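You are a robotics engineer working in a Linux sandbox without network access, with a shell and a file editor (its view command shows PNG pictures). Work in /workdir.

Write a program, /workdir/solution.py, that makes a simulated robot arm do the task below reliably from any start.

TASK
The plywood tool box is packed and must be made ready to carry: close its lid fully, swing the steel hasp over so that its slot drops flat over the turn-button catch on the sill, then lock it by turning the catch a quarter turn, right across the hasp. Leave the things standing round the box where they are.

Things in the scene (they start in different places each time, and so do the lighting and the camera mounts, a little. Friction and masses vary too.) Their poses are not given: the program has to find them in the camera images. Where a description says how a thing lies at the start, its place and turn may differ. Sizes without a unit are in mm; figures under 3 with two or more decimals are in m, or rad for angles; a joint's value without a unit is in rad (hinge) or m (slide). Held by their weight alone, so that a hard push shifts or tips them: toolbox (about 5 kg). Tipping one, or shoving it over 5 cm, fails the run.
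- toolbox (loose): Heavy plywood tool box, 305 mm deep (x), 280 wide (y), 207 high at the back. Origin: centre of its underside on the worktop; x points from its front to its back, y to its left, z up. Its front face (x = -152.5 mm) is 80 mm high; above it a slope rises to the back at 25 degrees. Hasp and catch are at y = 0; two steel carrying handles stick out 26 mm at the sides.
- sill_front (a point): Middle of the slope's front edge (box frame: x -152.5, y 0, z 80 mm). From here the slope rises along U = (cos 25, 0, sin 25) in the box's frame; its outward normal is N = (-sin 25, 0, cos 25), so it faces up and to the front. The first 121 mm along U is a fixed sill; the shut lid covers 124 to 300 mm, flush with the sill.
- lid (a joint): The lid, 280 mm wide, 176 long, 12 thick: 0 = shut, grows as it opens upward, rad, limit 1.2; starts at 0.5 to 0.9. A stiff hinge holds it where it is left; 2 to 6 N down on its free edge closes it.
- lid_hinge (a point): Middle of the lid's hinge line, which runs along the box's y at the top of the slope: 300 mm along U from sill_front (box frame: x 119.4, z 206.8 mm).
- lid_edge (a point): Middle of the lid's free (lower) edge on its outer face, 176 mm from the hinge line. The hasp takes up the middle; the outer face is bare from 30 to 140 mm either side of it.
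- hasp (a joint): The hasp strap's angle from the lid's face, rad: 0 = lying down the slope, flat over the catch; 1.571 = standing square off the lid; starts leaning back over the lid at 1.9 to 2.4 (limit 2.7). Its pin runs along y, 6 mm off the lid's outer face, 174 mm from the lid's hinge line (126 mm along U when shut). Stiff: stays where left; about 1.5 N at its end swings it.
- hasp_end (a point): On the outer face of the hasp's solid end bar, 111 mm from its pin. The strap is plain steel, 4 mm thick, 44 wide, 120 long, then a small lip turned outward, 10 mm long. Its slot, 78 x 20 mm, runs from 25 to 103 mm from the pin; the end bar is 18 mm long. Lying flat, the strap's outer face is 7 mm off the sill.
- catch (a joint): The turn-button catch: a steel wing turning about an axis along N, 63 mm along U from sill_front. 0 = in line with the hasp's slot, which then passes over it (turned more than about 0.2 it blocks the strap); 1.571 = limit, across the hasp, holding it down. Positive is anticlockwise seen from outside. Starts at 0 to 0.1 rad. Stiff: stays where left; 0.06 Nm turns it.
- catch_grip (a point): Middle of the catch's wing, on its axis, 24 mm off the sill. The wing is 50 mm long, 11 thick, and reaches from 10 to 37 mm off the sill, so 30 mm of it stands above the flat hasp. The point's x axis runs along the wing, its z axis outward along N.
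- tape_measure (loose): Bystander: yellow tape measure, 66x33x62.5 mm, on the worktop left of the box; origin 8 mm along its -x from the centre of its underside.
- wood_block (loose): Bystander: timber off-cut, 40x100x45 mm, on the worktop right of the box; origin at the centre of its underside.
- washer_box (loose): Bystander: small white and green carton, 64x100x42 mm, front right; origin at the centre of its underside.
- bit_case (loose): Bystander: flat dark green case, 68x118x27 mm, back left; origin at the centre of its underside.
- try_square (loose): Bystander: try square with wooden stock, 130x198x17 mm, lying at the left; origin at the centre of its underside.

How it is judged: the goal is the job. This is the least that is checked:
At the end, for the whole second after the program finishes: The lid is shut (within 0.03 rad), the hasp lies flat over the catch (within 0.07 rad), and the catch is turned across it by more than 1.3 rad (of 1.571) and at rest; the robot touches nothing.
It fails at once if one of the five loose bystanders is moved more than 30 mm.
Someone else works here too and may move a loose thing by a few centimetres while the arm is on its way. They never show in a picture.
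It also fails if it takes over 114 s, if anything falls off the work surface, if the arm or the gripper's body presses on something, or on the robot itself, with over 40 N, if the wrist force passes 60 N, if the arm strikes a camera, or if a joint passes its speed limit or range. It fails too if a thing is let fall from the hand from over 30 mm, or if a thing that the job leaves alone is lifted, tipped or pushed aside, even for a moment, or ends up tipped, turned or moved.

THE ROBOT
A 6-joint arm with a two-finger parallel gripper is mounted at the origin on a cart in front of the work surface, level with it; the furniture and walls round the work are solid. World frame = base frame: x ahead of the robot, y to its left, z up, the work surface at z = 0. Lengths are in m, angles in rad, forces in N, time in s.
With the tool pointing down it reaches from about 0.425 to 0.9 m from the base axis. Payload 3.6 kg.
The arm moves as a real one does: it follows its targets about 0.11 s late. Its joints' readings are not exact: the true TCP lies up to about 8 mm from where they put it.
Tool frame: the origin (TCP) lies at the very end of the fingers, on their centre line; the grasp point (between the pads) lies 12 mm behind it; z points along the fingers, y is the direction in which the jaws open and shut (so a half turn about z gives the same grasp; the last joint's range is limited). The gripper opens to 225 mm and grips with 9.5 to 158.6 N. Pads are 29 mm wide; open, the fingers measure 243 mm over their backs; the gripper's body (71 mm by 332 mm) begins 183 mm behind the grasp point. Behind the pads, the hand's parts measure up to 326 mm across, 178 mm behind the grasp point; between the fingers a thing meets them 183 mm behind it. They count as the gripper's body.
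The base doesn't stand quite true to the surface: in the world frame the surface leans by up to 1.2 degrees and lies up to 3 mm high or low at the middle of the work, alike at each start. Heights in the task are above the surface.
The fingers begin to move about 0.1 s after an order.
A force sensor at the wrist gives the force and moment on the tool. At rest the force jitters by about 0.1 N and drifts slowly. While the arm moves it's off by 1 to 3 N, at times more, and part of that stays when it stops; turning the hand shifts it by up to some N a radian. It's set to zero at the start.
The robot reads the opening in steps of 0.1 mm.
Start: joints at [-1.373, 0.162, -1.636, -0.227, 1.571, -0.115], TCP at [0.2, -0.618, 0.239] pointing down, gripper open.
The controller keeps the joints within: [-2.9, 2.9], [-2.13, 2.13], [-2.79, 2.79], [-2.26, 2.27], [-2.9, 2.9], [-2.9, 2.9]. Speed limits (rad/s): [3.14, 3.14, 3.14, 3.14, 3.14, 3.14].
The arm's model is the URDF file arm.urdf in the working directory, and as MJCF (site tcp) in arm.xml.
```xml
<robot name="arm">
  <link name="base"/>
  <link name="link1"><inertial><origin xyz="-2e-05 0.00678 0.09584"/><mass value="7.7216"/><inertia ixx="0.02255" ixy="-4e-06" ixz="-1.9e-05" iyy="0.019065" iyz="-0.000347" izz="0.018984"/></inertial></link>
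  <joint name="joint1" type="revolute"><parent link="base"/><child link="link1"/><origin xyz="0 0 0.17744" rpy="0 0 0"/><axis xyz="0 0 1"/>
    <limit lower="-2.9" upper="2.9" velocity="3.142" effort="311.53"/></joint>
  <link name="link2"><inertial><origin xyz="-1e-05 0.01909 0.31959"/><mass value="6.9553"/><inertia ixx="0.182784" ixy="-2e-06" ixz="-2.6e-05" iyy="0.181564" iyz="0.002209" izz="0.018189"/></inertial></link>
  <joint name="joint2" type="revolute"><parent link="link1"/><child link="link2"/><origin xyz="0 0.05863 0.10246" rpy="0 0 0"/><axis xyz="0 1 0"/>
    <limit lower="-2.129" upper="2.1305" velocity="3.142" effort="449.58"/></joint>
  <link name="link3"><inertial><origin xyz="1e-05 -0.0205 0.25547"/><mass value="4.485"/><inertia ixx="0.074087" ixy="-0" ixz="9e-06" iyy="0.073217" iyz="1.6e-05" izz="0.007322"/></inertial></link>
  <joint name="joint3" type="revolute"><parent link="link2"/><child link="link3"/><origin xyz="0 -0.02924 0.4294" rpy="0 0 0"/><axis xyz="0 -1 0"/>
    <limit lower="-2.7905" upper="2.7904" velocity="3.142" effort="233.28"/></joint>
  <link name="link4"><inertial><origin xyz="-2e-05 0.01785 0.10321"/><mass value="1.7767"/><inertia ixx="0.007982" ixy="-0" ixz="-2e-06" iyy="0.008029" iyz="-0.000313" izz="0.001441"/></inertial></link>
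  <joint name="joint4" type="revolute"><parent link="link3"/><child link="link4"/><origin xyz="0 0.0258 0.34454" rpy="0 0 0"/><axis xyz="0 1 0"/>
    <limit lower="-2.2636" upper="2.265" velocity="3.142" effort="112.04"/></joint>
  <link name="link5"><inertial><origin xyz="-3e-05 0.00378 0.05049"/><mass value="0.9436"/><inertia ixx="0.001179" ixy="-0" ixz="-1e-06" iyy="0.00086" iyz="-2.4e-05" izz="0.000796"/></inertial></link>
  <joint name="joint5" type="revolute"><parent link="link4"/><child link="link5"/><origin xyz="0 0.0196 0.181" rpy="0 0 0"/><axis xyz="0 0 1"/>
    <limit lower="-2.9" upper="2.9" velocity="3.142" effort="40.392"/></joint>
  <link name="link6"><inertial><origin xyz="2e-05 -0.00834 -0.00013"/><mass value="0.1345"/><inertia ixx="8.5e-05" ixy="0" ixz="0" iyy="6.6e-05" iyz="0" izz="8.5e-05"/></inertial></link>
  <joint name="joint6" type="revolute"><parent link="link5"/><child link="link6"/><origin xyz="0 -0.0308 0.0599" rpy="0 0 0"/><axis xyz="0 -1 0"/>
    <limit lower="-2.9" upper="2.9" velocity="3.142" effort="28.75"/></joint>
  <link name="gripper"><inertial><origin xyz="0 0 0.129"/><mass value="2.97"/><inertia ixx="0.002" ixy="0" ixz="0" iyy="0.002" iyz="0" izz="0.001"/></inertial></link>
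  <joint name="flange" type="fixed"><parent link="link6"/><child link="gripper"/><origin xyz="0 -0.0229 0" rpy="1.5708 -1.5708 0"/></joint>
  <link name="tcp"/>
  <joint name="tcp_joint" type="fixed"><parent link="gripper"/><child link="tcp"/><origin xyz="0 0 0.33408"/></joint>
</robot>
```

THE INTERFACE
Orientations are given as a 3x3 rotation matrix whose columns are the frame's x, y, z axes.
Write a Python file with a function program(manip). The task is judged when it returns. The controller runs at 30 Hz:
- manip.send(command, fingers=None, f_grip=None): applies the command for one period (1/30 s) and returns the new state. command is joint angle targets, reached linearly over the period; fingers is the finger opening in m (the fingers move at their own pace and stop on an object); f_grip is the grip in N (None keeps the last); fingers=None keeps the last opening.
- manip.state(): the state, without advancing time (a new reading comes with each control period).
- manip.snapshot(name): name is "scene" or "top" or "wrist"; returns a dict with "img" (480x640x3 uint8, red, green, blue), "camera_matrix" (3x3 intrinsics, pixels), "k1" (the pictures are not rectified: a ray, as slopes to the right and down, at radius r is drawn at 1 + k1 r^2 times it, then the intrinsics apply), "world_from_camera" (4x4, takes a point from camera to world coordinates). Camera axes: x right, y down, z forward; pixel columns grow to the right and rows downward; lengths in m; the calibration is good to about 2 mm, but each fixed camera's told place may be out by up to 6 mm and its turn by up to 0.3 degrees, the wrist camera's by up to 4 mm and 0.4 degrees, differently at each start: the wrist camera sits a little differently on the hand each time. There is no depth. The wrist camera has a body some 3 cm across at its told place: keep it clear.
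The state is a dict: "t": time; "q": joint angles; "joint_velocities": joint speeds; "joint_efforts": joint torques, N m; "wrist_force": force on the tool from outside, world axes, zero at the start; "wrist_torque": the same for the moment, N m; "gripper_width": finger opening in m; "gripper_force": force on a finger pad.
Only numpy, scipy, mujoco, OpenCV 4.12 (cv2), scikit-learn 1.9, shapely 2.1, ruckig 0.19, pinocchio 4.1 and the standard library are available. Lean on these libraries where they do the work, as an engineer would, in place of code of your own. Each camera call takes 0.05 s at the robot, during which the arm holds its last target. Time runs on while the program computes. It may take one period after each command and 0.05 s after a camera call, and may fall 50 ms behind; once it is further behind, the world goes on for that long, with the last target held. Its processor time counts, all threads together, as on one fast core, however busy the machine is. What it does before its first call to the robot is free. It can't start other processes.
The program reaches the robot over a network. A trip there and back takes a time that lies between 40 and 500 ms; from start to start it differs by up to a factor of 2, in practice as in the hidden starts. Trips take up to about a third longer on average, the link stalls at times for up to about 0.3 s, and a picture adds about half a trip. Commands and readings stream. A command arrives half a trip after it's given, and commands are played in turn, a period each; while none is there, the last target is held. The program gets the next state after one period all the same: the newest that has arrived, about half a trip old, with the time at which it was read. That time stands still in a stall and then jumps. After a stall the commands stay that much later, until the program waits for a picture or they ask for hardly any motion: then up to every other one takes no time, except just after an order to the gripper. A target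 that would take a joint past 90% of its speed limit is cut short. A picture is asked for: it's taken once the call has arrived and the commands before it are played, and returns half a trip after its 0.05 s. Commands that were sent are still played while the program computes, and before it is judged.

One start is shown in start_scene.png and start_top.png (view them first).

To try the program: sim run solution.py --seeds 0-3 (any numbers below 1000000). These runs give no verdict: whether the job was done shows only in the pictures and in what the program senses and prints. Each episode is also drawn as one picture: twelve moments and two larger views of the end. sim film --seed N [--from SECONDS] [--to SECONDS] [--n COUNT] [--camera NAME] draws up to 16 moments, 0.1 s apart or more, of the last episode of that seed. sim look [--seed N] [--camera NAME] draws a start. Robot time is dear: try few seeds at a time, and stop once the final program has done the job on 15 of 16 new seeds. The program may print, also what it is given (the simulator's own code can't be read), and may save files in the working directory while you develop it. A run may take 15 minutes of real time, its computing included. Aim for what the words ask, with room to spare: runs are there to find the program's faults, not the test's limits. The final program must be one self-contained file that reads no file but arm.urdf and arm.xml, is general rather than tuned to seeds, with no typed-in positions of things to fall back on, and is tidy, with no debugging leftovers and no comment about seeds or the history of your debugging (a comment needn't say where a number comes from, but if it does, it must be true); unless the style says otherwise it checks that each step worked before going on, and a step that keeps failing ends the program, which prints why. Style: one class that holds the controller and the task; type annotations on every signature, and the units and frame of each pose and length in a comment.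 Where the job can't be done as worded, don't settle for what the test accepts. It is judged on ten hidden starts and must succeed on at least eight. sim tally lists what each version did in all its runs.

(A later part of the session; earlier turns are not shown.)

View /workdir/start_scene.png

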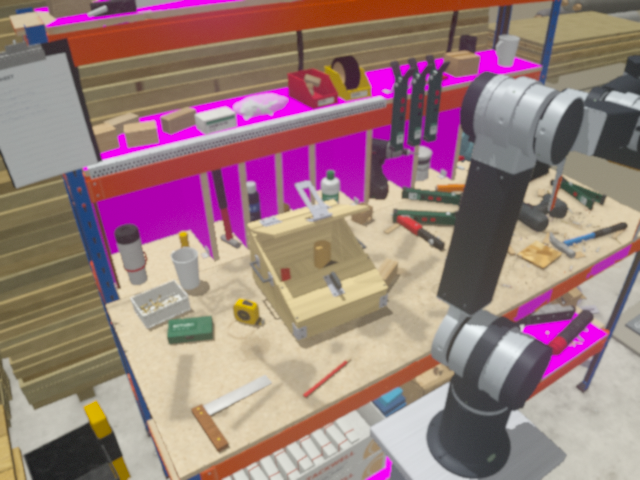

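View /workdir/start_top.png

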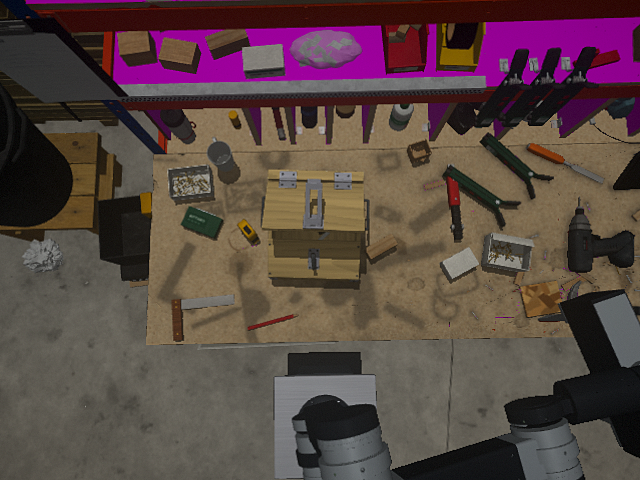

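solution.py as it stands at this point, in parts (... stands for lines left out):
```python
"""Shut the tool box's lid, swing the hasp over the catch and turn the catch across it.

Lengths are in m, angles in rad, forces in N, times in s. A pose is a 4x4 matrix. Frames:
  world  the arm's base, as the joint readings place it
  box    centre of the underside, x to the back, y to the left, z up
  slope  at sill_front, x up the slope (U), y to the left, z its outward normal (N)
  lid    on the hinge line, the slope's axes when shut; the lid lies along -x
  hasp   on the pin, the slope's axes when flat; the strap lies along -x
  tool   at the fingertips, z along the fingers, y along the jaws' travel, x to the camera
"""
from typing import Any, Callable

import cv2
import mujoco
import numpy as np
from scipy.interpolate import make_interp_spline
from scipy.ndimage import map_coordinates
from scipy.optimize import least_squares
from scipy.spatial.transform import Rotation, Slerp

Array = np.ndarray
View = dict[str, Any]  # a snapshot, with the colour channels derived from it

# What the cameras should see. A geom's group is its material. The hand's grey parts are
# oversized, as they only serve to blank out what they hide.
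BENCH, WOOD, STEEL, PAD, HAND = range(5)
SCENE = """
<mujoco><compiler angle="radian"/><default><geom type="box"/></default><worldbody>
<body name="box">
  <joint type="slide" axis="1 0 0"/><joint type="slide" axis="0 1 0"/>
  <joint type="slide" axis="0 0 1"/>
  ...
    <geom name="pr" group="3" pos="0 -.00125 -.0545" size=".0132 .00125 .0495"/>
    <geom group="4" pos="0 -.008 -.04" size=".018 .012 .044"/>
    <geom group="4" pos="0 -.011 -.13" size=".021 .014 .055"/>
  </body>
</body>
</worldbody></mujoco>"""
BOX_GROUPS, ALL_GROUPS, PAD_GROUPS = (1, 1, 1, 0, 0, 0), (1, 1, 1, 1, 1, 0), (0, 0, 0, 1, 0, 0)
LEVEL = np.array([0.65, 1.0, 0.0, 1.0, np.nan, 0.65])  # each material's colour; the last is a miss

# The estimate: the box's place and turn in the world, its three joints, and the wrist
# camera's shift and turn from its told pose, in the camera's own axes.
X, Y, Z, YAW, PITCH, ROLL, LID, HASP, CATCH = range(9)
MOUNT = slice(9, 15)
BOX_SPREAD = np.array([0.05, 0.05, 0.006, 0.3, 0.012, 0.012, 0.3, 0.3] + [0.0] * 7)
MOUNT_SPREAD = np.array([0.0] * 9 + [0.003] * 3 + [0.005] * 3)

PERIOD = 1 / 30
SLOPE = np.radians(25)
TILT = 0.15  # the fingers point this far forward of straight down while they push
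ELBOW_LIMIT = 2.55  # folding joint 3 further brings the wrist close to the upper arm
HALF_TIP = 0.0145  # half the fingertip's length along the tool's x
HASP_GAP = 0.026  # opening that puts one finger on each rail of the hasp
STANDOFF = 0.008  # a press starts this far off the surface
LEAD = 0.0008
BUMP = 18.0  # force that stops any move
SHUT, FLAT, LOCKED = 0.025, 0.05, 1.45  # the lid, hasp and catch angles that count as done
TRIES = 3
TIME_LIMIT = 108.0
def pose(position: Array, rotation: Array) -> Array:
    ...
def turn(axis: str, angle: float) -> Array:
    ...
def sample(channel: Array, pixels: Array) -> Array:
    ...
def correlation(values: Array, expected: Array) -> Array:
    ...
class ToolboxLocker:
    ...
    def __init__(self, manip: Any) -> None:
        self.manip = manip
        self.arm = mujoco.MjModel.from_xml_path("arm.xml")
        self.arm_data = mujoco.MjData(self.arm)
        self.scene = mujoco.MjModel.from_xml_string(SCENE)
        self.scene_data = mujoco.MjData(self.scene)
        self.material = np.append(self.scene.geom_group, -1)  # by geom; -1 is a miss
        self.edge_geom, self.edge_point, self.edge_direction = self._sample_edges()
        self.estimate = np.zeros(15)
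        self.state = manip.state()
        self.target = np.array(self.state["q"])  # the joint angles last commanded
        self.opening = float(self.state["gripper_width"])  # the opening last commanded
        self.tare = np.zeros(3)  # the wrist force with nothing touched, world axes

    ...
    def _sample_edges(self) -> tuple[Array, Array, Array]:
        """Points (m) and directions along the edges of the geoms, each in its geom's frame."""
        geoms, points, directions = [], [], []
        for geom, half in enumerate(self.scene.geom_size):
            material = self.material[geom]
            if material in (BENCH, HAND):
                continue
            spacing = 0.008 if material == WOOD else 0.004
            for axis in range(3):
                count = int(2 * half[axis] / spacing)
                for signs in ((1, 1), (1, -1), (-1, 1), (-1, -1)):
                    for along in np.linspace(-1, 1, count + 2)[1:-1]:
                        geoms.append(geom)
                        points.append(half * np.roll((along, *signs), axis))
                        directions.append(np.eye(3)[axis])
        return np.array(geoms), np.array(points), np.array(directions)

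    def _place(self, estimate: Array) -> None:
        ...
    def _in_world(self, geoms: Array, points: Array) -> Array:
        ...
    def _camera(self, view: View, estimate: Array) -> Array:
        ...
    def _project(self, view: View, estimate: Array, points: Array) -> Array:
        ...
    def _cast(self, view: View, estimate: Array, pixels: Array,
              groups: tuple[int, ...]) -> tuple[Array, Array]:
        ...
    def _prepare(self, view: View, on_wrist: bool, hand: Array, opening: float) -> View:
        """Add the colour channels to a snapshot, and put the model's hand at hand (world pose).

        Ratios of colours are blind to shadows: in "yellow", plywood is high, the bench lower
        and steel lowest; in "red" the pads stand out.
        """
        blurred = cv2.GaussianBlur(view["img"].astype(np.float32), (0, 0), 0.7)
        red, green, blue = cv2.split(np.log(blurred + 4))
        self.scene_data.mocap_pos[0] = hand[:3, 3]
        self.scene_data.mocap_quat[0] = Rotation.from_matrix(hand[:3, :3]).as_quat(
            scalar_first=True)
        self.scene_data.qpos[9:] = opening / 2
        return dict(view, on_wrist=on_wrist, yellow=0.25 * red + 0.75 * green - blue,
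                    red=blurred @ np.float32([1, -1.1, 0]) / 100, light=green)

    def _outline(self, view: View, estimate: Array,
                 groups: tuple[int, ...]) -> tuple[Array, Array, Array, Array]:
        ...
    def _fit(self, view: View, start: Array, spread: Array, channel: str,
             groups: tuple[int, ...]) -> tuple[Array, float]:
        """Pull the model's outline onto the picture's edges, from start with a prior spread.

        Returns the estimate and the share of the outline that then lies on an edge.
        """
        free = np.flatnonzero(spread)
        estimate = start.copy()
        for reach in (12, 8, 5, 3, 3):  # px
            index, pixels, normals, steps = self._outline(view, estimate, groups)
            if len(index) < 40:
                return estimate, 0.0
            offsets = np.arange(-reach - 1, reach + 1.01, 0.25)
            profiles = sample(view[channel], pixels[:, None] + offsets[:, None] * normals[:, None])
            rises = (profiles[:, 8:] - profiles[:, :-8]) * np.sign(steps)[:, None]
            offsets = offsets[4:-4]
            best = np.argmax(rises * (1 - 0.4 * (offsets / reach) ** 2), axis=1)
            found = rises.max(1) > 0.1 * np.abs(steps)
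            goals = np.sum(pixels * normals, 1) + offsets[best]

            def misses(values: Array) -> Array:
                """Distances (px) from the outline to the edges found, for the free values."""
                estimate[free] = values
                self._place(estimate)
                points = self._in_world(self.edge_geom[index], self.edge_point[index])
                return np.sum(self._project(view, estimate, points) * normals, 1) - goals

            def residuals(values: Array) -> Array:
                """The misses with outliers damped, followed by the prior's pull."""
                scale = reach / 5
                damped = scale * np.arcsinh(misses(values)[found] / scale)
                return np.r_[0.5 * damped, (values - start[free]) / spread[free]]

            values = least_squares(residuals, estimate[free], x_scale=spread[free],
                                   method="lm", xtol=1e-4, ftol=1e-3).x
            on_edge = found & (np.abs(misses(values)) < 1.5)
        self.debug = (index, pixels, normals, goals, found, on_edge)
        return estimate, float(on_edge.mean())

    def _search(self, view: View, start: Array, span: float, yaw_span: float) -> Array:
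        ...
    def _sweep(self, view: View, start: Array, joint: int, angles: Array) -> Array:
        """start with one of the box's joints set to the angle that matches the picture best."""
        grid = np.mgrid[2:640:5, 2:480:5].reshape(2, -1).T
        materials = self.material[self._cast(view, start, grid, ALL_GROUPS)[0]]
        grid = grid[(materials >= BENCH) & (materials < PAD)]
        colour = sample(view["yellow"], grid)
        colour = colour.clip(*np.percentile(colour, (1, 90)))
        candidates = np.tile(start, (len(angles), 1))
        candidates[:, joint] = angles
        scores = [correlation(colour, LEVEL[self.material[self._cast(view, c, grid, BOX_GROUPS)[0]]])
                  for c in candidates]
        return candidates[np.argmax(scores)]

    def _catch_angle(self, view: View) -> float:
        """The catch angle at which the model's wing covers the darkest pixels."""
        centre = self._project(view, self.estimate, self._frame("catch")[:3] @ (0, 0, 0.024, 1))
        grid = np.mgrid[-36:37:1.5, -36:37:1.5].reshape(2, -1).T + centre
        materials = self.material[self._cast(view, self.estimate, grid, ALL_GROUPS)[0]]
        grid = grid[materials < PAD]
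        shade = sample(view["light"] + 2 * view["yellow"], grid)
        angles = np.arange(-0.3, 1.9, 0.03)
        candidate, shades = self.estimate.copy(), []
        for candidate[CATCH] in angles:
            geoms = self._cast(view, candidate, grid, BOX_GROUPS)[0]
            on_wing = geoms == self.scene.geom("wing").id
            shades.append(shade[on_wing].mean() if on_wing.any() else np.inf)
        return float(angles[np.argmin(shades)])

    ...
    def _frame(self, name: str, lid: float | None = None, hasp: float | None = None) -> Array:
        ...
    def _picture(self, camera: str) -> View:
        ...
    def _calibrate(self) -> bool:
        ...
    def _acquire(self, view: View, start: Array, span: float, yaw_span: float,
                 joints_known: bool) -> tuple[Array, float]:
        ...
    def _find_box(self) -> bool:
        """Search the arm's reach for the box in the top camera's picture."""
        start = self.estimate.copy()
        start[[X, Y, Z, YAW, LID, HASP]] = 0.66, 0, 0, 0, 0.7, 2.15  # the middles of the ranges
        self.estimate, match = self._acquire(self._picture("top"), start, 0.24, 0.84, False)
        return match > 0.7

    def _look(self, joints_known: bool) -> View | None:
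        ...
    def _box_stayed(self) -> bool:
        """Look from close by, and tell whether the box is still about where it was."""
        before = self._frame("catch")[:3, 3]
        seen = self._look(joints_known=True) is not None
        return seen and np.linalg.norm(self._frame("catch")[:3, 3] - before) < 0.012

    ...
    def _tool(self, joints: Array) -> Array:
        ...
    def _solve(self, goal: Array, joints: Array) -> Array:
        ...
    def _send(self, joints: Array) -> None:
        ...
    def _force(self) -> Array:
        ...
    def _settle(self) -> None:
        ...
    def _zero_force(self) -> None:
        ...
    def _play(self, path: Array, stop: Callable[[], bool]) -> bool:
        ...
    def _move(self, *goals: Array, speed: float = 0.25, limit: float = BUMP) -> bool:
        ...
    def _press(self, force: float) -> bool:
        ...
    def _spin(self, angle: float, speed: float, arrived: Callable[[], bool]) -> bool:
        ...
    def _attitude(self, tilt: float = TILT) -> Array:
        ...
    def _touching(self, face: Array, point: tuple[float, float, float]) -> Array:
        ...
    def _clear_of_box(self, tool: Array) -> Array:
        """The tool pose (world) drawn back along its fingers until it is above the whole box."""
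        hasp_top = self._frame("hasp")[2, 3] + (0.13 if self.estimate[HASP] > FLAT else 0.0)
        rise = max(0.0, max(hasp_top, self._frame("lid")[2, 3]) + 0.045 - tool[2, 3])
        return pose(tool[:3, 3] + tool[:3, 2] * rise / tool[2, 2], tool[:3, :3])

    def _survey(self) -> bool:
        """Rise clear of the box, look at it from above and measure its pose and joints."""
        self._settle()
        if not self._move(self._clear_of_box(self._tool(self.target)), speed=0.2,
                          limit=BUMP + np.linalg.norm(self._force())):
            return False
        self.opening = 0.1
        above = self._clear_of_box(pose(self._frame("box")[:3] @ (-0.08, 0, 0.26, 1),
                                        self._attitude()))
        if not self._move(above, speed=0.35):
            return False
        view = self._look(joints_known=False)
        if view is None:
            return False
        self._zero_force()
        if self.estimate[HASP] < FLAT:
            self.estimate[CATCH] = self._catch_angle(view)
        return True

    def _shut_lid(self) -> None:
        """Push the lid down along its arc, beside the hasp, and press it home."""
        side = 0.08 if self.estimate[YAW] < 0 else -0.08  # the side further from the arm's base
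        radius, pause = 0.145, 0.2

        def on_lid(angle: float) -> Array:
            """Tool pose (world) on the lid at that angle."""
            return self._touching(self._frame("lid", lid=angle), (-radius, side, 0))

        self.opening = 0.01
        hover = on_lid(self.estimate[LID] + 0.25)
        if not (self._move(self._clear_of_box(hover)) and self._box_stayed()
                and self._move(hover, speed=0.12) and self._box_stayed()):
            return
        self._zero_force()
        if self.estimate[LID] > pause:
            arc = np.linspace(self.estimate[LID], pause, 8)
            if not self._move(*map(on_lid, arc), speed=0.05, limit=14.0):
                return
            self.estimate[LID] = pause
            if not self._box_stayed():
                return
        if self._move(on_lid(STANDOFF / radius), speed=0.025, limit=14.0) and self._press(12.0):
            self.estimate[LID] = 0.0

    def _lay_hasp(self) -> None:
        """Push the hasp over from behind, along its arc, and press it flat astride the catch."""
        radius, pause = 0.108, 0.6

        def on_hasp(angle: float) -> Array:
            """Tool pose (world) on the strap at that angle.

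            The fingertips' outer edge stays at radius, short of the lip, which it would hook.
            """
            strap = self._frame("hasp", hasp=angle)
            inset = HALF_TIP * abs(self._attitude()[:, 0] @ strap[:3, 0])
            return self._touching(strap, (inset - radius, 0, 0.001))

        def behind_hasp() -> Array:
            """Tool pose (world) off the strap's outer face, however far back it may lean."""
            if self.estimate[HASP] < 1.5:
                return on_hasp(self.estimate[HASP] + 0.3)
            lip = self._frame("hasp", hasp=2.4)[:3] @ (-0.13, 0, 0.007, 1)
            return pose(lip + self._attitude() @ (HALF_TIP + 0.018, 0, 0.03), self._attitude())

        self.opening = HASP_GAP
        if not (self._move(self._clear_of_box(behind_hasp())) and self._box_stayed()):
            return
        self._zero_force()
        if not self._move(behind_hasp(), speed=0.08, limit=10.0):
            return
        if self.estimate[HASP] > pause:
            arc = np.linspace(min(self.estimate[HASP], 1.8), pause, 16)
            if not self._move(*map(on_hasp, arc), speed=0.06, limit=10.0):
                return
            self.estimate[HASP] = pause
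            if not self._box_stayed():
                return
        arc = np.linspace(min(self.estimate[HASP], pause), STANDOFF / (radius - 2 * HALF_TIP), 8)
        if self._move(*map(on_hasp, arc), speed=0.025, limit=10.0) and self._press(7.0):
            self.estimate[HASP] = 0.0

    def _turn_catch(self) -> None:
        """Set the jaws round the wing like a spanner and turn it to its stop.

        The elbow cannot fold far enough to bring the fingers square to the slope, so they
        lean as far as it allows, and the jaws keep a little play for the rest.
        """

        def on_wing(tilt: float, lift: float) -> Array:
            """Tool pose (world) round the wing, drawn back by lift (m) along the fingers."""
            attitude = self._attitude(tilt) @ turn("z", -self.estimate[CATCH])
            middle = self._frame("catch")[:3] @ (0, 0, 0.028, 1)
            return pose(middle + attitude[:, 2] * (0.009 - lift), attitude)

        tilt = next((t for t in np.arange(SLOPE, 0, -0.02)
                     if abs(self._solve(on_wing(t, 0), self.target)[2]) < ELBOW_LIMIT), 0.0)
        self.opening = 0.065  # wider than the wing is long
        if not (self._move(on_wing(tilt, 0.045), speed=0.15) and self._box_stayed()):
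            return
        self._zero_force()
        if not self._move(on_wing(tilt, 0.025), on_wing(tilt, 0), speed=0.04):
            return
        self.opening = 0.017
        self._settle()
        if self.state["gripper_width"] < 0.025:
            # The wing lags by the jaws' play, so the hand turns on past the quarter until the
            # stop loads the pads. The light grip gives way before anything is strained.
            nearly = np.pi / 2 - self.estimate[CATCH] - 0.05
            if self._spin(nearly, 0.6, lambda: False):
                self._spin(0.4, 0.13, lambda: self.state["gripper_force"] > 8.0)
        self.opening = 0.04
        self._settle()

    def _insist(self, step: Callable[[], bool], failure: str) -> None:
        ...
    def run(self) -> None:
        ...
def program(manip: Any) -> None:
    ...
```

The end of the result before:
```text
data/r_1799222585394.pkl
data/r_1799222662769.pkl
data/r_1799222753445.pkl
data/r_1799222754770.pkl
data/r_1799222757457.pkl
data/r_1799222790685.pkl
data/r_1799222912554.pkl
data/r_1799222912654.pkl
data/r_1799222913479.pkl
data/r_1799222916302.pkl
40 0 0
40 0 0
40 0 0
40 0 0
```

```bash
cd /workdir; python - <<'E'
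import re
s=open('solution.py').read()
def rep(a,b):
    global s
    assert s.count(a)>=1,a
    s=s.replace(a,b)
rep("        self.debug = (index, pixels, normals, goals, found, on_edge)\n","")
for n,c in (('ridge',None),('hl','hinge leaves'),('hr',None),('cp',"catch's plate"),('ll','hinge leaves'),('lr',None),('hp',"hasp's plate"),('pin',"hasp's pin"),('lip','lip'),('pl',None),('pr',None)):
    s=re.sub(r'<geom name="%s" (.*/>)'%n,lambda m:'<geom '+m.group(1)+(' <!-- %s -->'%c if c else ''),s)
rep('''# What the cameras should see. A geom's group is its material. The hand's grey parts are
# oversized, as they only serve to blank out what they hide.''','''# What the cameras should see, in m, each geom in its body's frame (the hand's is the tool
# frame). A geom's group is its material. The hand's grey parts are oversized, as they only
# serve to blank out what they hide.''')
rep('''LEVEL = np.array([0.65, 1.0, 0.0, 1.0, np.nan, 0.65])  # each material's colour; the last is a miss''','''# Each material's relative level in the colour channel; the last is for a ray that misses.
LEVEL = np.array([0.65, 1.0, 0.0, 1.0, np.nan, 0.65])''')
rep('''# The estimate: the box's place and turn in the world, its three joints, and the wrist
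# camera's shift and turn from its told pose, in the camera's own axes.''','''# The estimate: the box's place (m) and turn (rad) in the world frame, its three joints (rad),
# and the wrist camera's shift (m) and turn (rad) from its told pose, in the camera's frame.
# A spread is the prior's standard deviation on each of these; 0 holds it fixed in a fit.''')
a=s.index('PERIOD = 1 / 30');b=s.index('\n\ndef pose(')
s=s[:a]+'''PERIOD = 1 / 30  # s
TIME_LIMIT = 108.0  # s
TRIES = 3
SLOPE = np.radians(25)
TILT = 0.15  # rad; the fingers point this far forward of straight down while they push
ELBOW_LIMIT = 2.55  # rad; folding joint 3 further brings the wrist close to the upper arm
HALF_TIP = 0.0145  # m; half the fingertip's length along the tool's x
STANDOFF = 0.008  # m along the slope's normal; a press starts this far off its stop
LEAD = 0.0008  # m along the slope's normal; how far a press may run ahead of the readings
BUMP = 18.0  # N; a contact force that stops a move
SHUT, FLAT, LOCKED = 0.025, 0.05, 1.45  # rad; lid, hasp and catch readings that count as done
'''+s[b:]
rep("self.opening = HASP_GAP","self.opening = 0.026  # m; a finger on each rail, with room for the wing between them")
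rep("self.opening = 0.065  # wider","self.opening = 0.065  # m; wider")
rep("self.opening = 0.017\n","self.opening = 0.017  # m; the wing's thickness and some play\n")
rep("self.opening = 0.1\n","self.opening = 0.1  # m; the catch shows between the fingers\n")
rep("self.opening = 0.01\n","self.opening = 0.01  # m\n")
rep("self.opening = 0.04\n","self.opening = 0.04  # m\n")
rep("# the opening last commanded","# m; the opening last commanded")
rep("# the wrist force with","# N; the wrist force with")
rep('''        side = 0.08 if self.estimate[YAW] < 0 else -0.08  # the side further from the arm's base
        radius, pause = 0.145, 0.2
''','''        side = 0.08 if self.estimate[YAW] < 0 else -0.08  # m, lid's y; the side further from us
        radius = 0.145  # m from the hinge line
        pause = 0.2  # rad; the lid's angle at a last look before the press
''')
rep('''        radius, pause = 0.108, 0.6
''','''        radius = 0.108  # m from the pin
        pause = 0.6  # rad; the hasp's angle at a last look before the fingers reach the wing
''')
rep('''(-0.13, 0, 0.007, 1)
            return pose(lip + self._attitude() @ (HALF_TIP + 0.018, 0, 0.03), self._attitude())''','''(-0.13, 0, 0.007, 1)  # m, hasp frame
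            offset = (HALF_TIP + 0.018, 0, 0.03)  # m, tool frame: behind the lip and below it
            return pose(lip + self._attitude() @ offset, self._attitude())''')
rep('''            middle = self._frame("catch")[:3] @ (0, 0, 0.028, 1)
''','''            # The middle of the part between the pads, whose ends lie 9 mm further on.
            middle = self._frame("catch")[:3] @ (0, 0, 0.028, 1)  # m, catch frame
''')
rep('''        above = self._clear_of_box(pose(self._frame("box")[:3] @ (-0.08, 0, 0.26, 1),
                                        self._attitude()))
        if not self._move(above, speed=0.35):''','''        over_sill = self._frame("box")[:3] @ (-0.08, 0, 0.26, 1)  # m, box frame
        if not self._move(self._clear_of_box(pose(over_sill, self._attitude())), speed=0.35):''')
rep('''        centre = self._project(view, self.estimate, self._frame("catch")[:3] @ (0, 0, 0.024, 1))
''','''        wing = self._frame("catch")[:3] @ (0, 0, 0.024, 1)  # m, catch frame
        centre = self._project(view, self.estimate, wing)
''')
rep('''        candidate, shades = self.estimate.copy(), []
        for candidate[CATCH] in angles:
''','''        candidate, shades = self.estimate.copy(), []
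        for angle in angles:
            candidate[CATCH] = angle
''')
rep('''        start[[X, Y, Z, YAW, LID, HASP]] = 0.66, 0, 0, 0, 0.7, 2.15  # the middles of the ranges
''','''        # The search starts from the middles of the reach (m, world) and of the joints' ranges.
        start[[X, Y, Z, YAW, LID, HASP]] = 0.66, 0, 0, 0, 0.7, 2.15
''')
rep('''        scores = [correlation(colour, LEVEL[self.material[self._cast(view, c, grid, BOX_GROUPS)[0]]])
                  for c in candidates]
''','''        seen = (self._cast(view, candidate, grid, BOX_GROUPS)[0] for candidate in candidates)
        scores = [correlation(colour, LEVEL[self.material[geoms]]) for geoms in seen]
''')
rep('''        hasp_top = self._frame("hasp")[2, 3] + (0.13''','''        # Heights in m, world frame. A raised hasp is taken to stand straight up.
        hasp_top = self._frame("hasp")[2, 3] + (0.13''')
rep('''"""Look from close by, and tell whether the box is still about where it was."""''','''"""Look from close by, and tell whether the box is still within 12 mm of where it was."""''')
rep('''  hasp   on the pin, the slope's axes when flat; the strap lies along -x
''','''  hasp   on the pin, the slope's axes when flat; the strap lies along -x
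  catch  where its axis meets the sill, z along N, x along the wing
''')
rep('''catch and turn the catch across it.

''','''catch and turn the catch across it.

A model of the box is fitted to the top camera's picture, then to the wrist camera's before
and after every contact. The lid and hasp are pushed along their arcs and pressed home by
feel; the catch is turned between the jaws.

''')
rep('''spacing = 0.008 if material == WOOD else 0.004''','''spacing = 0.008 if material == WOOD else 0.004  # m''')
rep('''to it."""''' if False else '''put the model's hand at hand (world pose).

''','''put the model's hand at hand (world pose).

        opening is the jaws' (m).
''')
rep('''        opening is the jaws' (m).
        Ratios of colours are blind to shadows: in "yellow", plywood is high, the bench lower
        and steel lowest; in "red" the pads stand out.''','''        opening (m) is that of the jaws. "yellow" is a ratio of colours, so blind to shadows:
        plywood is high in it, the bench lower and steel lowest. In "red" the pads stand out.''')
open('solution.py','w').write(s)
E
awk 'length>100' solution.py; sed -n '270,$p' solution.py; sim run solution.py --seeds 200-203
```

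```text
            def misses(values: Array) -> Array:
                """Distances (px) from the outline to the edges found, for the free values."""
                estimate[free] = values
                self._place(estimate)
                points = self._in_world(self.edge_geom[index], self.edge_point[index])
                return np.sum(self._project(view, estimate, points) * normals, 1) - goals

            def residuals(values: Array) -> Array:
                """The misses with outliers damped, followed by the prior's pull."""
                scale = reach / 5
                damped = scale * np.arcsinh(misses(values)[found] / scale)
                return np.r_[0.5 * damped, (values - start[free]) / spread[free]]

            values = least_squares(residuals, estimate[free], x_scale=spread[free],
                                   method="lm", xtol=1e-4, ftol=1e-3).x
            on_edge = found & (np.abs(misses(values)) < 1.5)
        return estimate, float(on_edge.mean())

    def _search(self, view: View, start: Array, span: float, yaw_span: float) -> Array:
        """The best match on a grid within span (m, world x and y) and yaw_span of start."""
        grid = np.mgrid[2:640:4, 2:480:4].reshape(2, -1).T
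        geoms, points = self._cast(view, start, grid, ALL_GROUPS)
        materials = self.material[geoms]
        colour = view["yellow"][2::4, 2::4].copy()
        colour[(materials >= PAD).reshape(160, 120).T] = np.median(colour)
        colour = cv2.GaussianBlur(colour.clip(*np.percentile(colour, (3, 97))), (0, 0), 0.7)
        geoms, points = self._cast(view, start, grid, BOX_GROUPS)
        materials = self.material[geoms]
        random = np.random.default_rng(0)
        chosen = np.concatenate([random.permutation(np.flatnonzero(materials == material))[:count]
                                 for material, count in ((BENCH, 80), (WOOD, 140), (STEEL, 60))])
        steps = np.arange(-span, span + 1e-6, 0.0125 if span > 0.1 else 0.007)
        shifts = np.stack(np.meshgrid(steps, steps, [0.0]), -1).reshape(-1, 3)
        best, best_score = start.copy(), -np.inf
        for yaw in np.arange(-yaw_span, yaw_span + 1e-6, 0.07):
            turned = (points[chosen] - start[:3]) @ turn("z", yaw).T + start[:3]
            pixels = self._project(view, start, turned + shifts[:, None])
            values = cv2.remap(colour, ((pixels - 2) / 4).astype(np.float32), None,
                               cv2.INTER_LINEAR, borderMode=cv2.BORDER_REPLICATE)
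            scores = correlation(values, LEVEL[materials[chosen]])
            if scores.max() > best_score:
                best_score = scores.max()
                best[:4] = start[:4] + (*shifts[scores.argmax()], yaw)
        return best

    def _sweep(self, view: View, start: Array, joint: int, angles: Array) -> Array:
        """start with one of the box's joints set to the angle that matches the picture best."""
        grid = np.mgrid[2:640:5, 2:480:5].reshape(2, -1).T
        materials = self.material[self._cast(view, start, grid, ALL_GROUPS)[0]]
        grid = grid[(materials >= BENCH) & (materials < PAD)]
        colour = sample(view["yellow"], grid)
        colour = colour.clip(*np.percentile(colour, (1, 90)))
        candidates = np.tile(start, (len(angles), 1))
        candidates[:, joint] = angles
        seen = (self._cast(view, candidate, grid, BOX_GROUPS)[0] for candidate in candidates)
        scores = [correlation(colour, LEVEL[self.material[geoms]]) for geoms in seen]
        return candidates[np.argmax(scores)]

    def _catch_angle(self, view: View) -> float:
        """The catch angle at which the model's wing covers the darkest pixels."""
        wing = self._frame("catch")[:3] @ (0, 0, 0.024, 1)  # m, catch frame
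        centre = self._project(view, self.estimate, wing)
        grid = np.mgrid[-36:37:1.5, -36:37:1.5].reshape(2, -1).T + centre
        materials = self.material[self._cast(view, self.estimate, grid, ALL_GROUPS)[0]]
        grid = grid[materials < PAD]
        shade = sample(view["light"] + 2 * view["yellow"], grid)
        angles = np.arange(-0.3, 1.9, 0.03)
        candidate, shades = self.estimate.copy(), []
        for angle in angles:
            candidate[CATCH] = angle
            geoms = self._cast(view, candidate, grid, BOX_GROUPS)[0]
            on_wing = geoms == self.scene.geom("wing").id
            shades.append(shade[on_wing].mean() if on_wing.any() else np.inf)
        return float(angles[np.argmin(shades)])

    # ---- looking ----

    def _frame(self, name: str, lid: float | None = None, hasp: float | None = None) -> Array:
        """World pose of a body of the box, with the lid and hasp as estimated or as given."""
        estimate = self.estimate.copy()
        estimate[LID] = estimate[LID] if lid is None else lid
        estimate[HASP] = estimate[HASP] if hasp is None else hasp
        self._place(estimate)
        body = self.scene_data.body(name)
        return pose(body.xpos, body.xmat.reshape(3, 3))

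    def _picture(self, camera: str) -> View:
        """A picture taken with the arm at rest."""
        self._settle()
        view = self.manip.snapshot(camera)
        self.state = self.manip.state()
        return self._prepare(view, camera == "wrist", self._tool(self.state["q"]),
                             self.state["gripper_width"])

    def _calibrate(self) -> bool:
        """Find the wrist camera's true mount from where it sees the finger pads."""
        self.estimate, match = self._fit(self._picture("wrist"), np.zeros(15), MOUNT_SPREAD,
                                         "red", PAD_GROUPS)
        return match > 0.5

    def _acquire(self, view: View, start: Array, span: float, yaw_span: float,
                 joints_known: bool) -> tuple[Array, float]:
        """Search for the box within span (m) and yaw_span (rad) of start, then fit it."""
        estimate = self._search(view, start, span, yaw_span)
        if not joints_known:
            estimate = self._sweep(view, estimate, LID, np.arange(0, 1.21, 0.08))
            estimate = self._sweep(view, estimate, HASP, np.arange(0, 2.71, 0.1))
        return self._fit(view, estimate, BOX_SPREAD, "yellow", ALL_GROUPS)

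    def _find_box(self) -> bool:
        """Search the arm's reach for the box in the top camera's picture."""
        start = self.estimate.copy()
        # The search starts from the middles of the reach (m, world) and of the joints' ranges.
        start[[X, Y, Z, YAW, LID, HASP]] = 0.66, 0, 0, 0, 0.7, 2.15
        self.estimate, match = self._acquire(self._picture("top"), start, 0.24, 0.84, False)
        return match > 0.7

    def _look(self, joints_known: bool) -> View | None:
        """Update the estimate from the wrist camera; None if the box was not recognised."""
        view = self._picture("wrist")
        fits = [self._fit(view, self.estimate, BOX_SPREAD, "yellow", ALL_GROUPS)]
        if fits[0][1] < 0.85 or not joints_known:
            fits.append(self._acquire(view, self.estimate, 0.07, 0.28, joints_known))
        estimate, match = max(fits, key=lambda fit: fit[1])
        if match < 0.7:
            return None
        self.estimate = estimate
        return view

    def _box_stayed(self) -> bool:
        """Look from close by, and tell whether the box is still within 12 mm of where it was."""
        before = self._frame("catch")[:3, 3]
        seen = self._look(joints_known=True) is not None
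        return seen and np.linalg.norm(self._frame("catch")[:3, 3] - before) < 0.012

    # ---- the arm ----

    def _tool(self, joints: Array) -> Array:
        """The tool's world pose at the joint angles."""
        self.arm_data.qpos[:] = joints
        mujoco.mj_kinematics(self.arm, self.arm_data)
        return pose(self.arm_data.site_xpos[0], self.arm_data.site_xmat[0].reshape(3, 3))

    def _solve(self, goal: Array, joints: Array) -> Array:
        """Joint angles near joints that put the tool at goal (world pose)."""
        jacobian = np.zeros((6, 6))
        for _ in range(60):
            tool = self._tool(joints)
            error = np.r_[goal[:3, 3] - tool[:3, 3],
                          cv2.Rodrigues(goal[:3, :3] @ tool[:3, :3].T)[0].ravel()]
            if np.abs(error).max() < 2e-5:
                return joints
            mujoco.mj_comPos(self.arm, self.arm_data)
            mujoco.mj_jacSite(self.arm, self.arm_data, jacobian[:3], jacobian[3:], 0)
            step = np.linalg.solve(jacobian, error)
            joints = joints + step * min(1.0, 0.2 / np.abs(step).max())
        raise RuntimeError(f"the arm cannot reach {goal[:3, 3].round(3)}")

    def _send(self, joints: Array) -> None:
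        """Command the joint angles and the opening for one period, with the lightest grip."""
        if self.state["t"] > TIME_LIMIT:
            raise RuntimeError("out of time")
        self.target = joints
        self.state = self.manip.send(joints, fingers=self.opening, f_grip=9.5)

    def _force(self) -> Array:
        """The force on the tool from contact, world axes."""
        return self.state["wrist_force"] - self.tare

    def _settle(self) -> None:
        """Hold still until the readings show that the arm and fingers have stopped on target."""
        for _ in range(75):
            if (np.abs(self.state["q"] - self.target).max() < 0.002
                    and np.abs(self.state["joint_velocities"]).max() < 0.006
                    and abs(self.state["gripper_width"] - self.opening) < 0.002):
                return
            self._send(self.target)

    def _zero_force(self) -> None:
        """Take the present force, with the tool at rest and clear of things, as none."""
        self._settle()
        self.tare = np.array(self.state["wrist_force"])

    def _play(self, path: Array, stop: Callable[[], bool]) -> bool:
        """Send the joint path, a row per period; True if it was played to its end.

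        Once stop() holds, the arm goes back to where it was when that reading was taken,
        which undoes the commands that were still on their way.
        """
        if (np.abs(path) > self.arm.jnt_range[:, 1] - 0.03).any():
            raise RuntimeError("the move would take a joint out of its range")
        for joints in path:
            self._send(joints)
            if stop():
                count = 3 + int(np.abs(self.state["q"] - joints).max() / 0.01)
                for back in np.linspace(joints, self.state["q"], count)[1:]:
                    self._send(back)
                return False
        return True

    def _move(self, *goals: Array, speed: float = 0.25, limit: float = BUMP) -> bool:
        """Take the tool through goals (world poses) on straight lines; False if it bumped.

        speed is the mean speed (m/s), with a radian of turn counted as 0.2 m; limit (N) is the
        force that counts as a bump.
        """
        poses = np.array([self._tool(self.target), *goals])
        rotations = Rotation.from_matrix(poses[:, :3, :3])
        legs = (np.linalg.norm(np.diff(poses[:, :3, 3], axis=0), axis=1)
                + 0.2 * (rotations[1:] * rotations[:-1].inv()).magnitude() + 1e-6)
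        knots = np.r_[0, np.cumsum(legs)]
        phase = np.linspace(0, 1, int((0.35 + knots[-1] / speed) / PERIOD))[1:]
        along = knots[-1] * (1 - np.cos(np.pi * phase)) / 2
        path = [self.target]
        for position, rotation in zip(make_interp_spline(knots, poses[:, :3, 3], k=1)(along),
                                      Slerp(knots, rotations)(along).as_matrix()):
            path.append(self._solve(pose(position, rotation), path[-1]))
        return self._play(np.array(path[1:]), lambda: np.linalg.norm(self._force()) > limit)

    def _press(self, force: float) -> bool:
        """Creep into the slope until it pushes back with force, then ease off; False if never.

        The arm is stiff and its readings are late, so the command slows to a crawl whenever
        it leads the last reading by LEAD: that keeps the force low on a slow link.
        """
        normal = self._frame("slope")[:3, 2]
        goal = self._tool(self.target)
        end = goal[:3, 3] @ normal - 2 * STANDOFF
        while self._force() @ normal < force:
            height = goal[:3, 3] @ normal
            if height < end:
                return False
            lead = self._tool(self.state["q"])[:3, 3] @ normal - height
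            goal[:3, 3] -= normal * np.clip(LEAD - lead, 0.0005 * PERIOD, 0.003 * PERIOD)
            self._send(self._solve(goal, self.target))
        goal[:3, 3] += 0.004 * normal
        self._play(np.linspace(self.target, self._solve(goal, self.target), 9)[1:], lambda: False)
        return True

    def _spin(self, angle: float, speed: float, arrived: Callable[[], bool]) -> bool:
        """Turn the hand anticlockwise, seen from above, by angle (rad) at speed (rad/s).

        False if arrived() or a bump ended the turn early.
        """
        spins = np.linspace(0, angle, 2 + int(angle / speed / PERIOD))[1:]
        return self._play(self.target - np.outer(spins, np.eye(6)[5]),
                          lambda: arrived() or np.linalg.norm(self._force()) > BUMP)

    # ---- the task ----

    def _attitude(self, tilt: float = TILT) -> Array:
        """Tool rotation (world) with the jaws along the box's y, tilt forward of straight down."""
        return turn("z", self.estimate[YAW]) @ turn("y", -tilt) @ turn("x", np.pi)

    def _touching(self, face: Array, point: tuple[float, float, float]) -> Array:
        """Tool pose (world) with the fingertips resting on a face, centred over a point of it.

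        face is a world pose whose z is the face's normal; point (m) is in that frame.
        """
        attitude, normal = self._attitude(), face[:3, 2]
        overhang = HALF_TIP * abs(attitude[:, 0] @ normal)
        return pose(face[:3] @ (*point, 1) + overhang * normal, attitude)

    def _clear_of_box(self, tool: Array) -> Array:
        """The tool pose (world) drawn back along its fingers until it is above the whole box."""
        # Heights in m, world frame. A raised hasp is taken to stand straight up.
        hasp_top = self._frame("hasp")[2, 3] + (0.13 if self.estimate[HASP] > FLAT else 0.0)
        rise = max(0.0, max(hasp_top, self._frame("lid")[2, 3]) + 0.045 - tool[2, 3])
        return pose(tool[:3, 3] + tool[:3, 2] * rise / tool[2, 2], tool[:3, :3])

    def _survey(self) -> bool:
        """Rise clear of the box, look at it from above and measure its pose and joints."""
        self._settle()
        if not self._move(self._clear_of_box(self._tool(self.target)), speed=0.2,
                          limit=BUMP + np.linalg.norm(self._force())):
            return False
        self.opening = 0.1  # m; the catch shows between the fingers
        over_sill = self._frame("box")[:3] @ (-0.08, 0, 0.26, 1)  # m, box frame
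        if not self._move(self._clear_of_box(pose(over_sill, self._attitude())), speed=0.35):
            return False
        view = self._look(joints_known=False)
        if view is None:
            return False
        self._zero_force()
        if self.estimate[HASP] < FLAT:
            self.estimate[CATCH] = self._catch_angle(view)
        return True

    def _shut_lid(self) -> None:
        """Push the lid down along its arc, beside the hasp, and press it home."""
        side = 0.08 if self.estimate[YAW] < 0 else -0.08  # m, lid's y; the side further from us
        radius = 0.145  # m from the hinge line
        pause = 0.2  # rad; the lid's angle at a last look before the press

        def on_lid(angle: float) -> Array:
            """Tool pose (world) on the lid at that angle."""
            return self._touching(self._frame("lid", lid=angle), (-radius, side, 0))

        self.opening = 0.01  # m
        hover = on_lid(self.estimate[LID] + 0.25)
        if not (self._move(self._clear_of_box(hover)) and self._box_stayed()
                and self._move(hover, speed=0.12) and self._box_stayed()):
            return
        self._zero_force()
        if self.estimate[LID] > pause:
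            arc = np.linspace(self.estimate[LID], pause, 8)
            if not self._move(*map(on_lid, arc), speed=0.05, limit=14.0):
                return
            self.estimate[LID] = pause
            if not self._box_stayed():
                return
        if self._move(on_lid(STANDOFF / radius), speed=0.025, limit=14.0) and self._press(12.0):
            self.estimate[LID] = 0.0

    def _lay_hasp(self) -> None:
        """Push the hasp over from behind, along its arc, and press it flat astride the catch."""
        radius = 0.108  # m from the pin
        pause = 0.6  # rad; the hasp's angle at a last look before the fingers reach the wing

        def on_hasp(angle: float) -> Array:
            """Tool pose (world) on the strap at that angle.

            The fingertips' outer edge stays at radius, short of the lip, which it would hook.
            """
            strap = self._frame("hasp", hasp=angle)
            inset = HALF_TIP * abs(self._attitude()[:, 0] @ strap[:3, 0])
            return self._touching(strap, (inset - radius, 0, 0.001))

        def behind_hasp() -> Array:
            """Tool pose (world) off the strap's outer face, however far back it may lean."""
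            if self.estimate[HASP] < 1.5:
                return on_hasp(self.estimate[HASP] + 0.3)
            lip = self._frame("hasp", hasp=2.4)[:3] @ (-0.13, 0, 0.007, 1)  # m, hasp frame
            offset = (HALF_TIP + 0.018, 0, 0.03)  # m, tool frame: behind the lip and below it
            return pose(lip + self._attitude() @ offset, self._attitude())

        self.opening = 0.026  # m; a finger on each rail, with room for the wing between them
        if not (self._move(self._clear_of_box(behind_hasp())) and self._box_stayed()):
            return
        self._zero_force()
        if not self._move(behind_hasp(), speed=0.08, limit=10.0):
            return
        if self.estimate[HASP] > pause:
            arc = np.linspace(min(self.estimate[HASP], 1.8), pause, 16)
            if not self._move(*map(on_hasp, arc), speed=0.06, limit=10.0):
                return
            self.estimate[HASP] = pause
            if not self._box_stayed():
                return
        arc = np.linspace(min(self.estimate[HASP], pause), STANDOFF / (radius - 2 * HALF_TIP), 8)
        if self._move(*map(on_hasp, arc), speed=0.025, limit=10.0) and self._press(7.0):
            self.estimate[HASP] = 0.0

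    def _turn_catch(self) -> None:
        """Set the jaws round the wing like a spanner and turn it to its stop.

        The elbow cannot fold far enough to bring the fingers square to the slope, so they
        lean as far as it allows, and the jaws keep a little play for the rest.
        """

        def on_wing(tilt: float, lift: float) -> Array:
            """Tool pose (world) round the wing, drawn back by lift (m) along the fingers."""
            attitude = self._attitude(tilt) @ turn("z", -self.estimate[CATCH])
            # The middle of the part between the pads, whose ends lie 9 mm further on.
            middle = self._frame("catch")[:3] @ (0, 0, 0.028, 1)  # m, catch frame
            return pose(middle + attitude[:, 2] * (0.009 - lift), attitude)

        tilt = next((t for t in np.arange(SLOPE, 0, -0.02)
                     if abs(self._solve(on_wing(t, 0), self.target)[2]) < ELBOW_LIMIT), 0.0)
        self.opening = 0.065  # m; wider than the wing is long
        if not (self._move(on_wing(tilt, 0.045), speed=0.15) and self._box_stayed()):
            return
        self._zero_force()
        if not self._move(on_wing(tilt, 0.025), on_wing(tilt, 0), speed=0.04):
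            return
        self.opening = 0.017  # m; the wing's thickness and some play
        self._settle()
        if self.state["gripper_width"] < 0.025:
            # The wing lags by the jaws' play, so the hand turns on past the quarter until the
            # stop loads the pads. The light grip gives way before anything is strained.
            nearly = np.pi / 2 - self.estimate[CATCH] - 0.05
            if self._spin(nearly, 0.6, lambda: False):
                self._spin(0.4, 0.13, lambda: self.state["gripper_force"] > 8.0)
        self.opening = 0.04  # m
        self._settle()

    def _insist(self, step: Callable[[], bool], failure: str) -> None:
        """Repeat a step until it succeeds, or give up with the reason."""
        if not any(step() for _ in range(TRIES)):
            raise RuntimeError(failure)

    def run(self) -> None:
        """Do the job, checking with the wrist camera after every step."""
        self._insist(self._calibrate, "the wrist camera does not see the finger pads")
        self._insist(self._find_box, "the top camera does not show the box")
        tries = {self._shut_lid: 0, self._lay_hasp: 0, self._turn_catch: 0}
        while True:
            self._insist(self._survey, "the wrist camera does not show the box")
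            lid, hasp, catch = self.estimate[[LID, HASP, CATCH]]
            print(f"{self.state['t']:.0f} s: lid {lid:.3f}, hasp {hasp:.3f}, catch {catch:.2f} rad")
            if lid > SHUT:
                step, failure = self._shut_lid, "the lid will not shut"
            elif hasp > FLAT:
                step, failure = self._lay_hasp, "the hasp will not lie flat"
            elif catch < LOCKED:
                step, failure = self._turn_catch, "the catch will not turn across"
            else:
                return
            if tries[step] == TRIES:
                raise RuntimeError(failure)
            tries[step] += 1
            step()


def program(manip: Any) -> None:
    """Lock the tool box, or print why that could not be done."""
    try:
        ToolboxLocker(manip).run()
        print("The box is shut and locked.")
    except RuntimeError as error:
        print(f"Stopped: {error}.")
seed 200: ran (67.39 s, 2.14 s of it while the program computed)
  peaks (forces smoothed over 0.04 s; joint_speed as a share of its limit): {'wrist_N': 23.29, 'joint_speed': 0.58}
  printed:
    7 s: lid 0.739, hasp 2.156, catch 0.00 rad
    29 s: lid -0.013, hasp 2.219, catch 0.00 rad
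    50 s: lid 0.003, hasp 0.007, catch -0.00 rad
    66 s: lid 0.007, hasp 0.003, catch 1.56 rad
    The box is shut and locked.
seed 201: ran (58.39 s, 2.14 s of it while the program computed)
  peaks (forces smoothed over 0.04 s; joint_speed as a share of its limit): {'wrist_N': 23.19, 'joint_speed': 0.6}
  printed:
    6 s: lid 0.784, hasp 2.135, catch 0.00 rad
    25 s: lid -0.008, hasp 2.182, catch 0.00 rad
    43 s: lid 0.004, hasp 0.016, catch 0.03 rad
    57 s: lid 0.005, hasp 0.013, catch 1.59 rad
    The box is shut and locked.
seed 202: ran (64.7 s, 2.23 s of it while the program computed)
  peaks (forces smoothed over 0.04 s; joint_speed as a share of its limit): {'wrist_N': 17.75, 'joint_speed': 0.61}
  printed:
    7 s: lid 0.632, hasp 2.123, catch 0.00 rad
    26 s: lid -0.006, hasp 2.147, catch 0.00 rad
    48 s: lid 0.006, hasp 0.002, catch 0.09 rad
    63 s: lid 0.002, hasp 0.016, catch 1.56 rad
    The box is shut and locked.
seed 203: ran (67.66 s, 2.19 s of it while the program computed)
  peaks (forces smoothed over 0.04 s; joint_speed as a share of its limit): {'wrist_N': 15.47, 'joint_speed': 0.59}
  printed:
    7 s: lid 0.633, hasp 2.327, catch 0.00 rad
    29 s: lid -0.009, hasp 2.353, catch 0.00 rad
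    51 s: lid 0.000, hasp 0.019, catch -0.00 rad
    66 s: lid -0.000, hasp 0.024, catch 1.56 rad
    The box is shut and locked.
seed 200 drawn, picture: /workdir/pics/film_44_200.png
seed 201 drawn, picture: /workdir/pics/film_44_201.png
seed 202 drawn, picture: /workdir/pics/film_44_202.png
seed 203 drawn, picture: /workdir/pics/film_44_203.png
4 run
```

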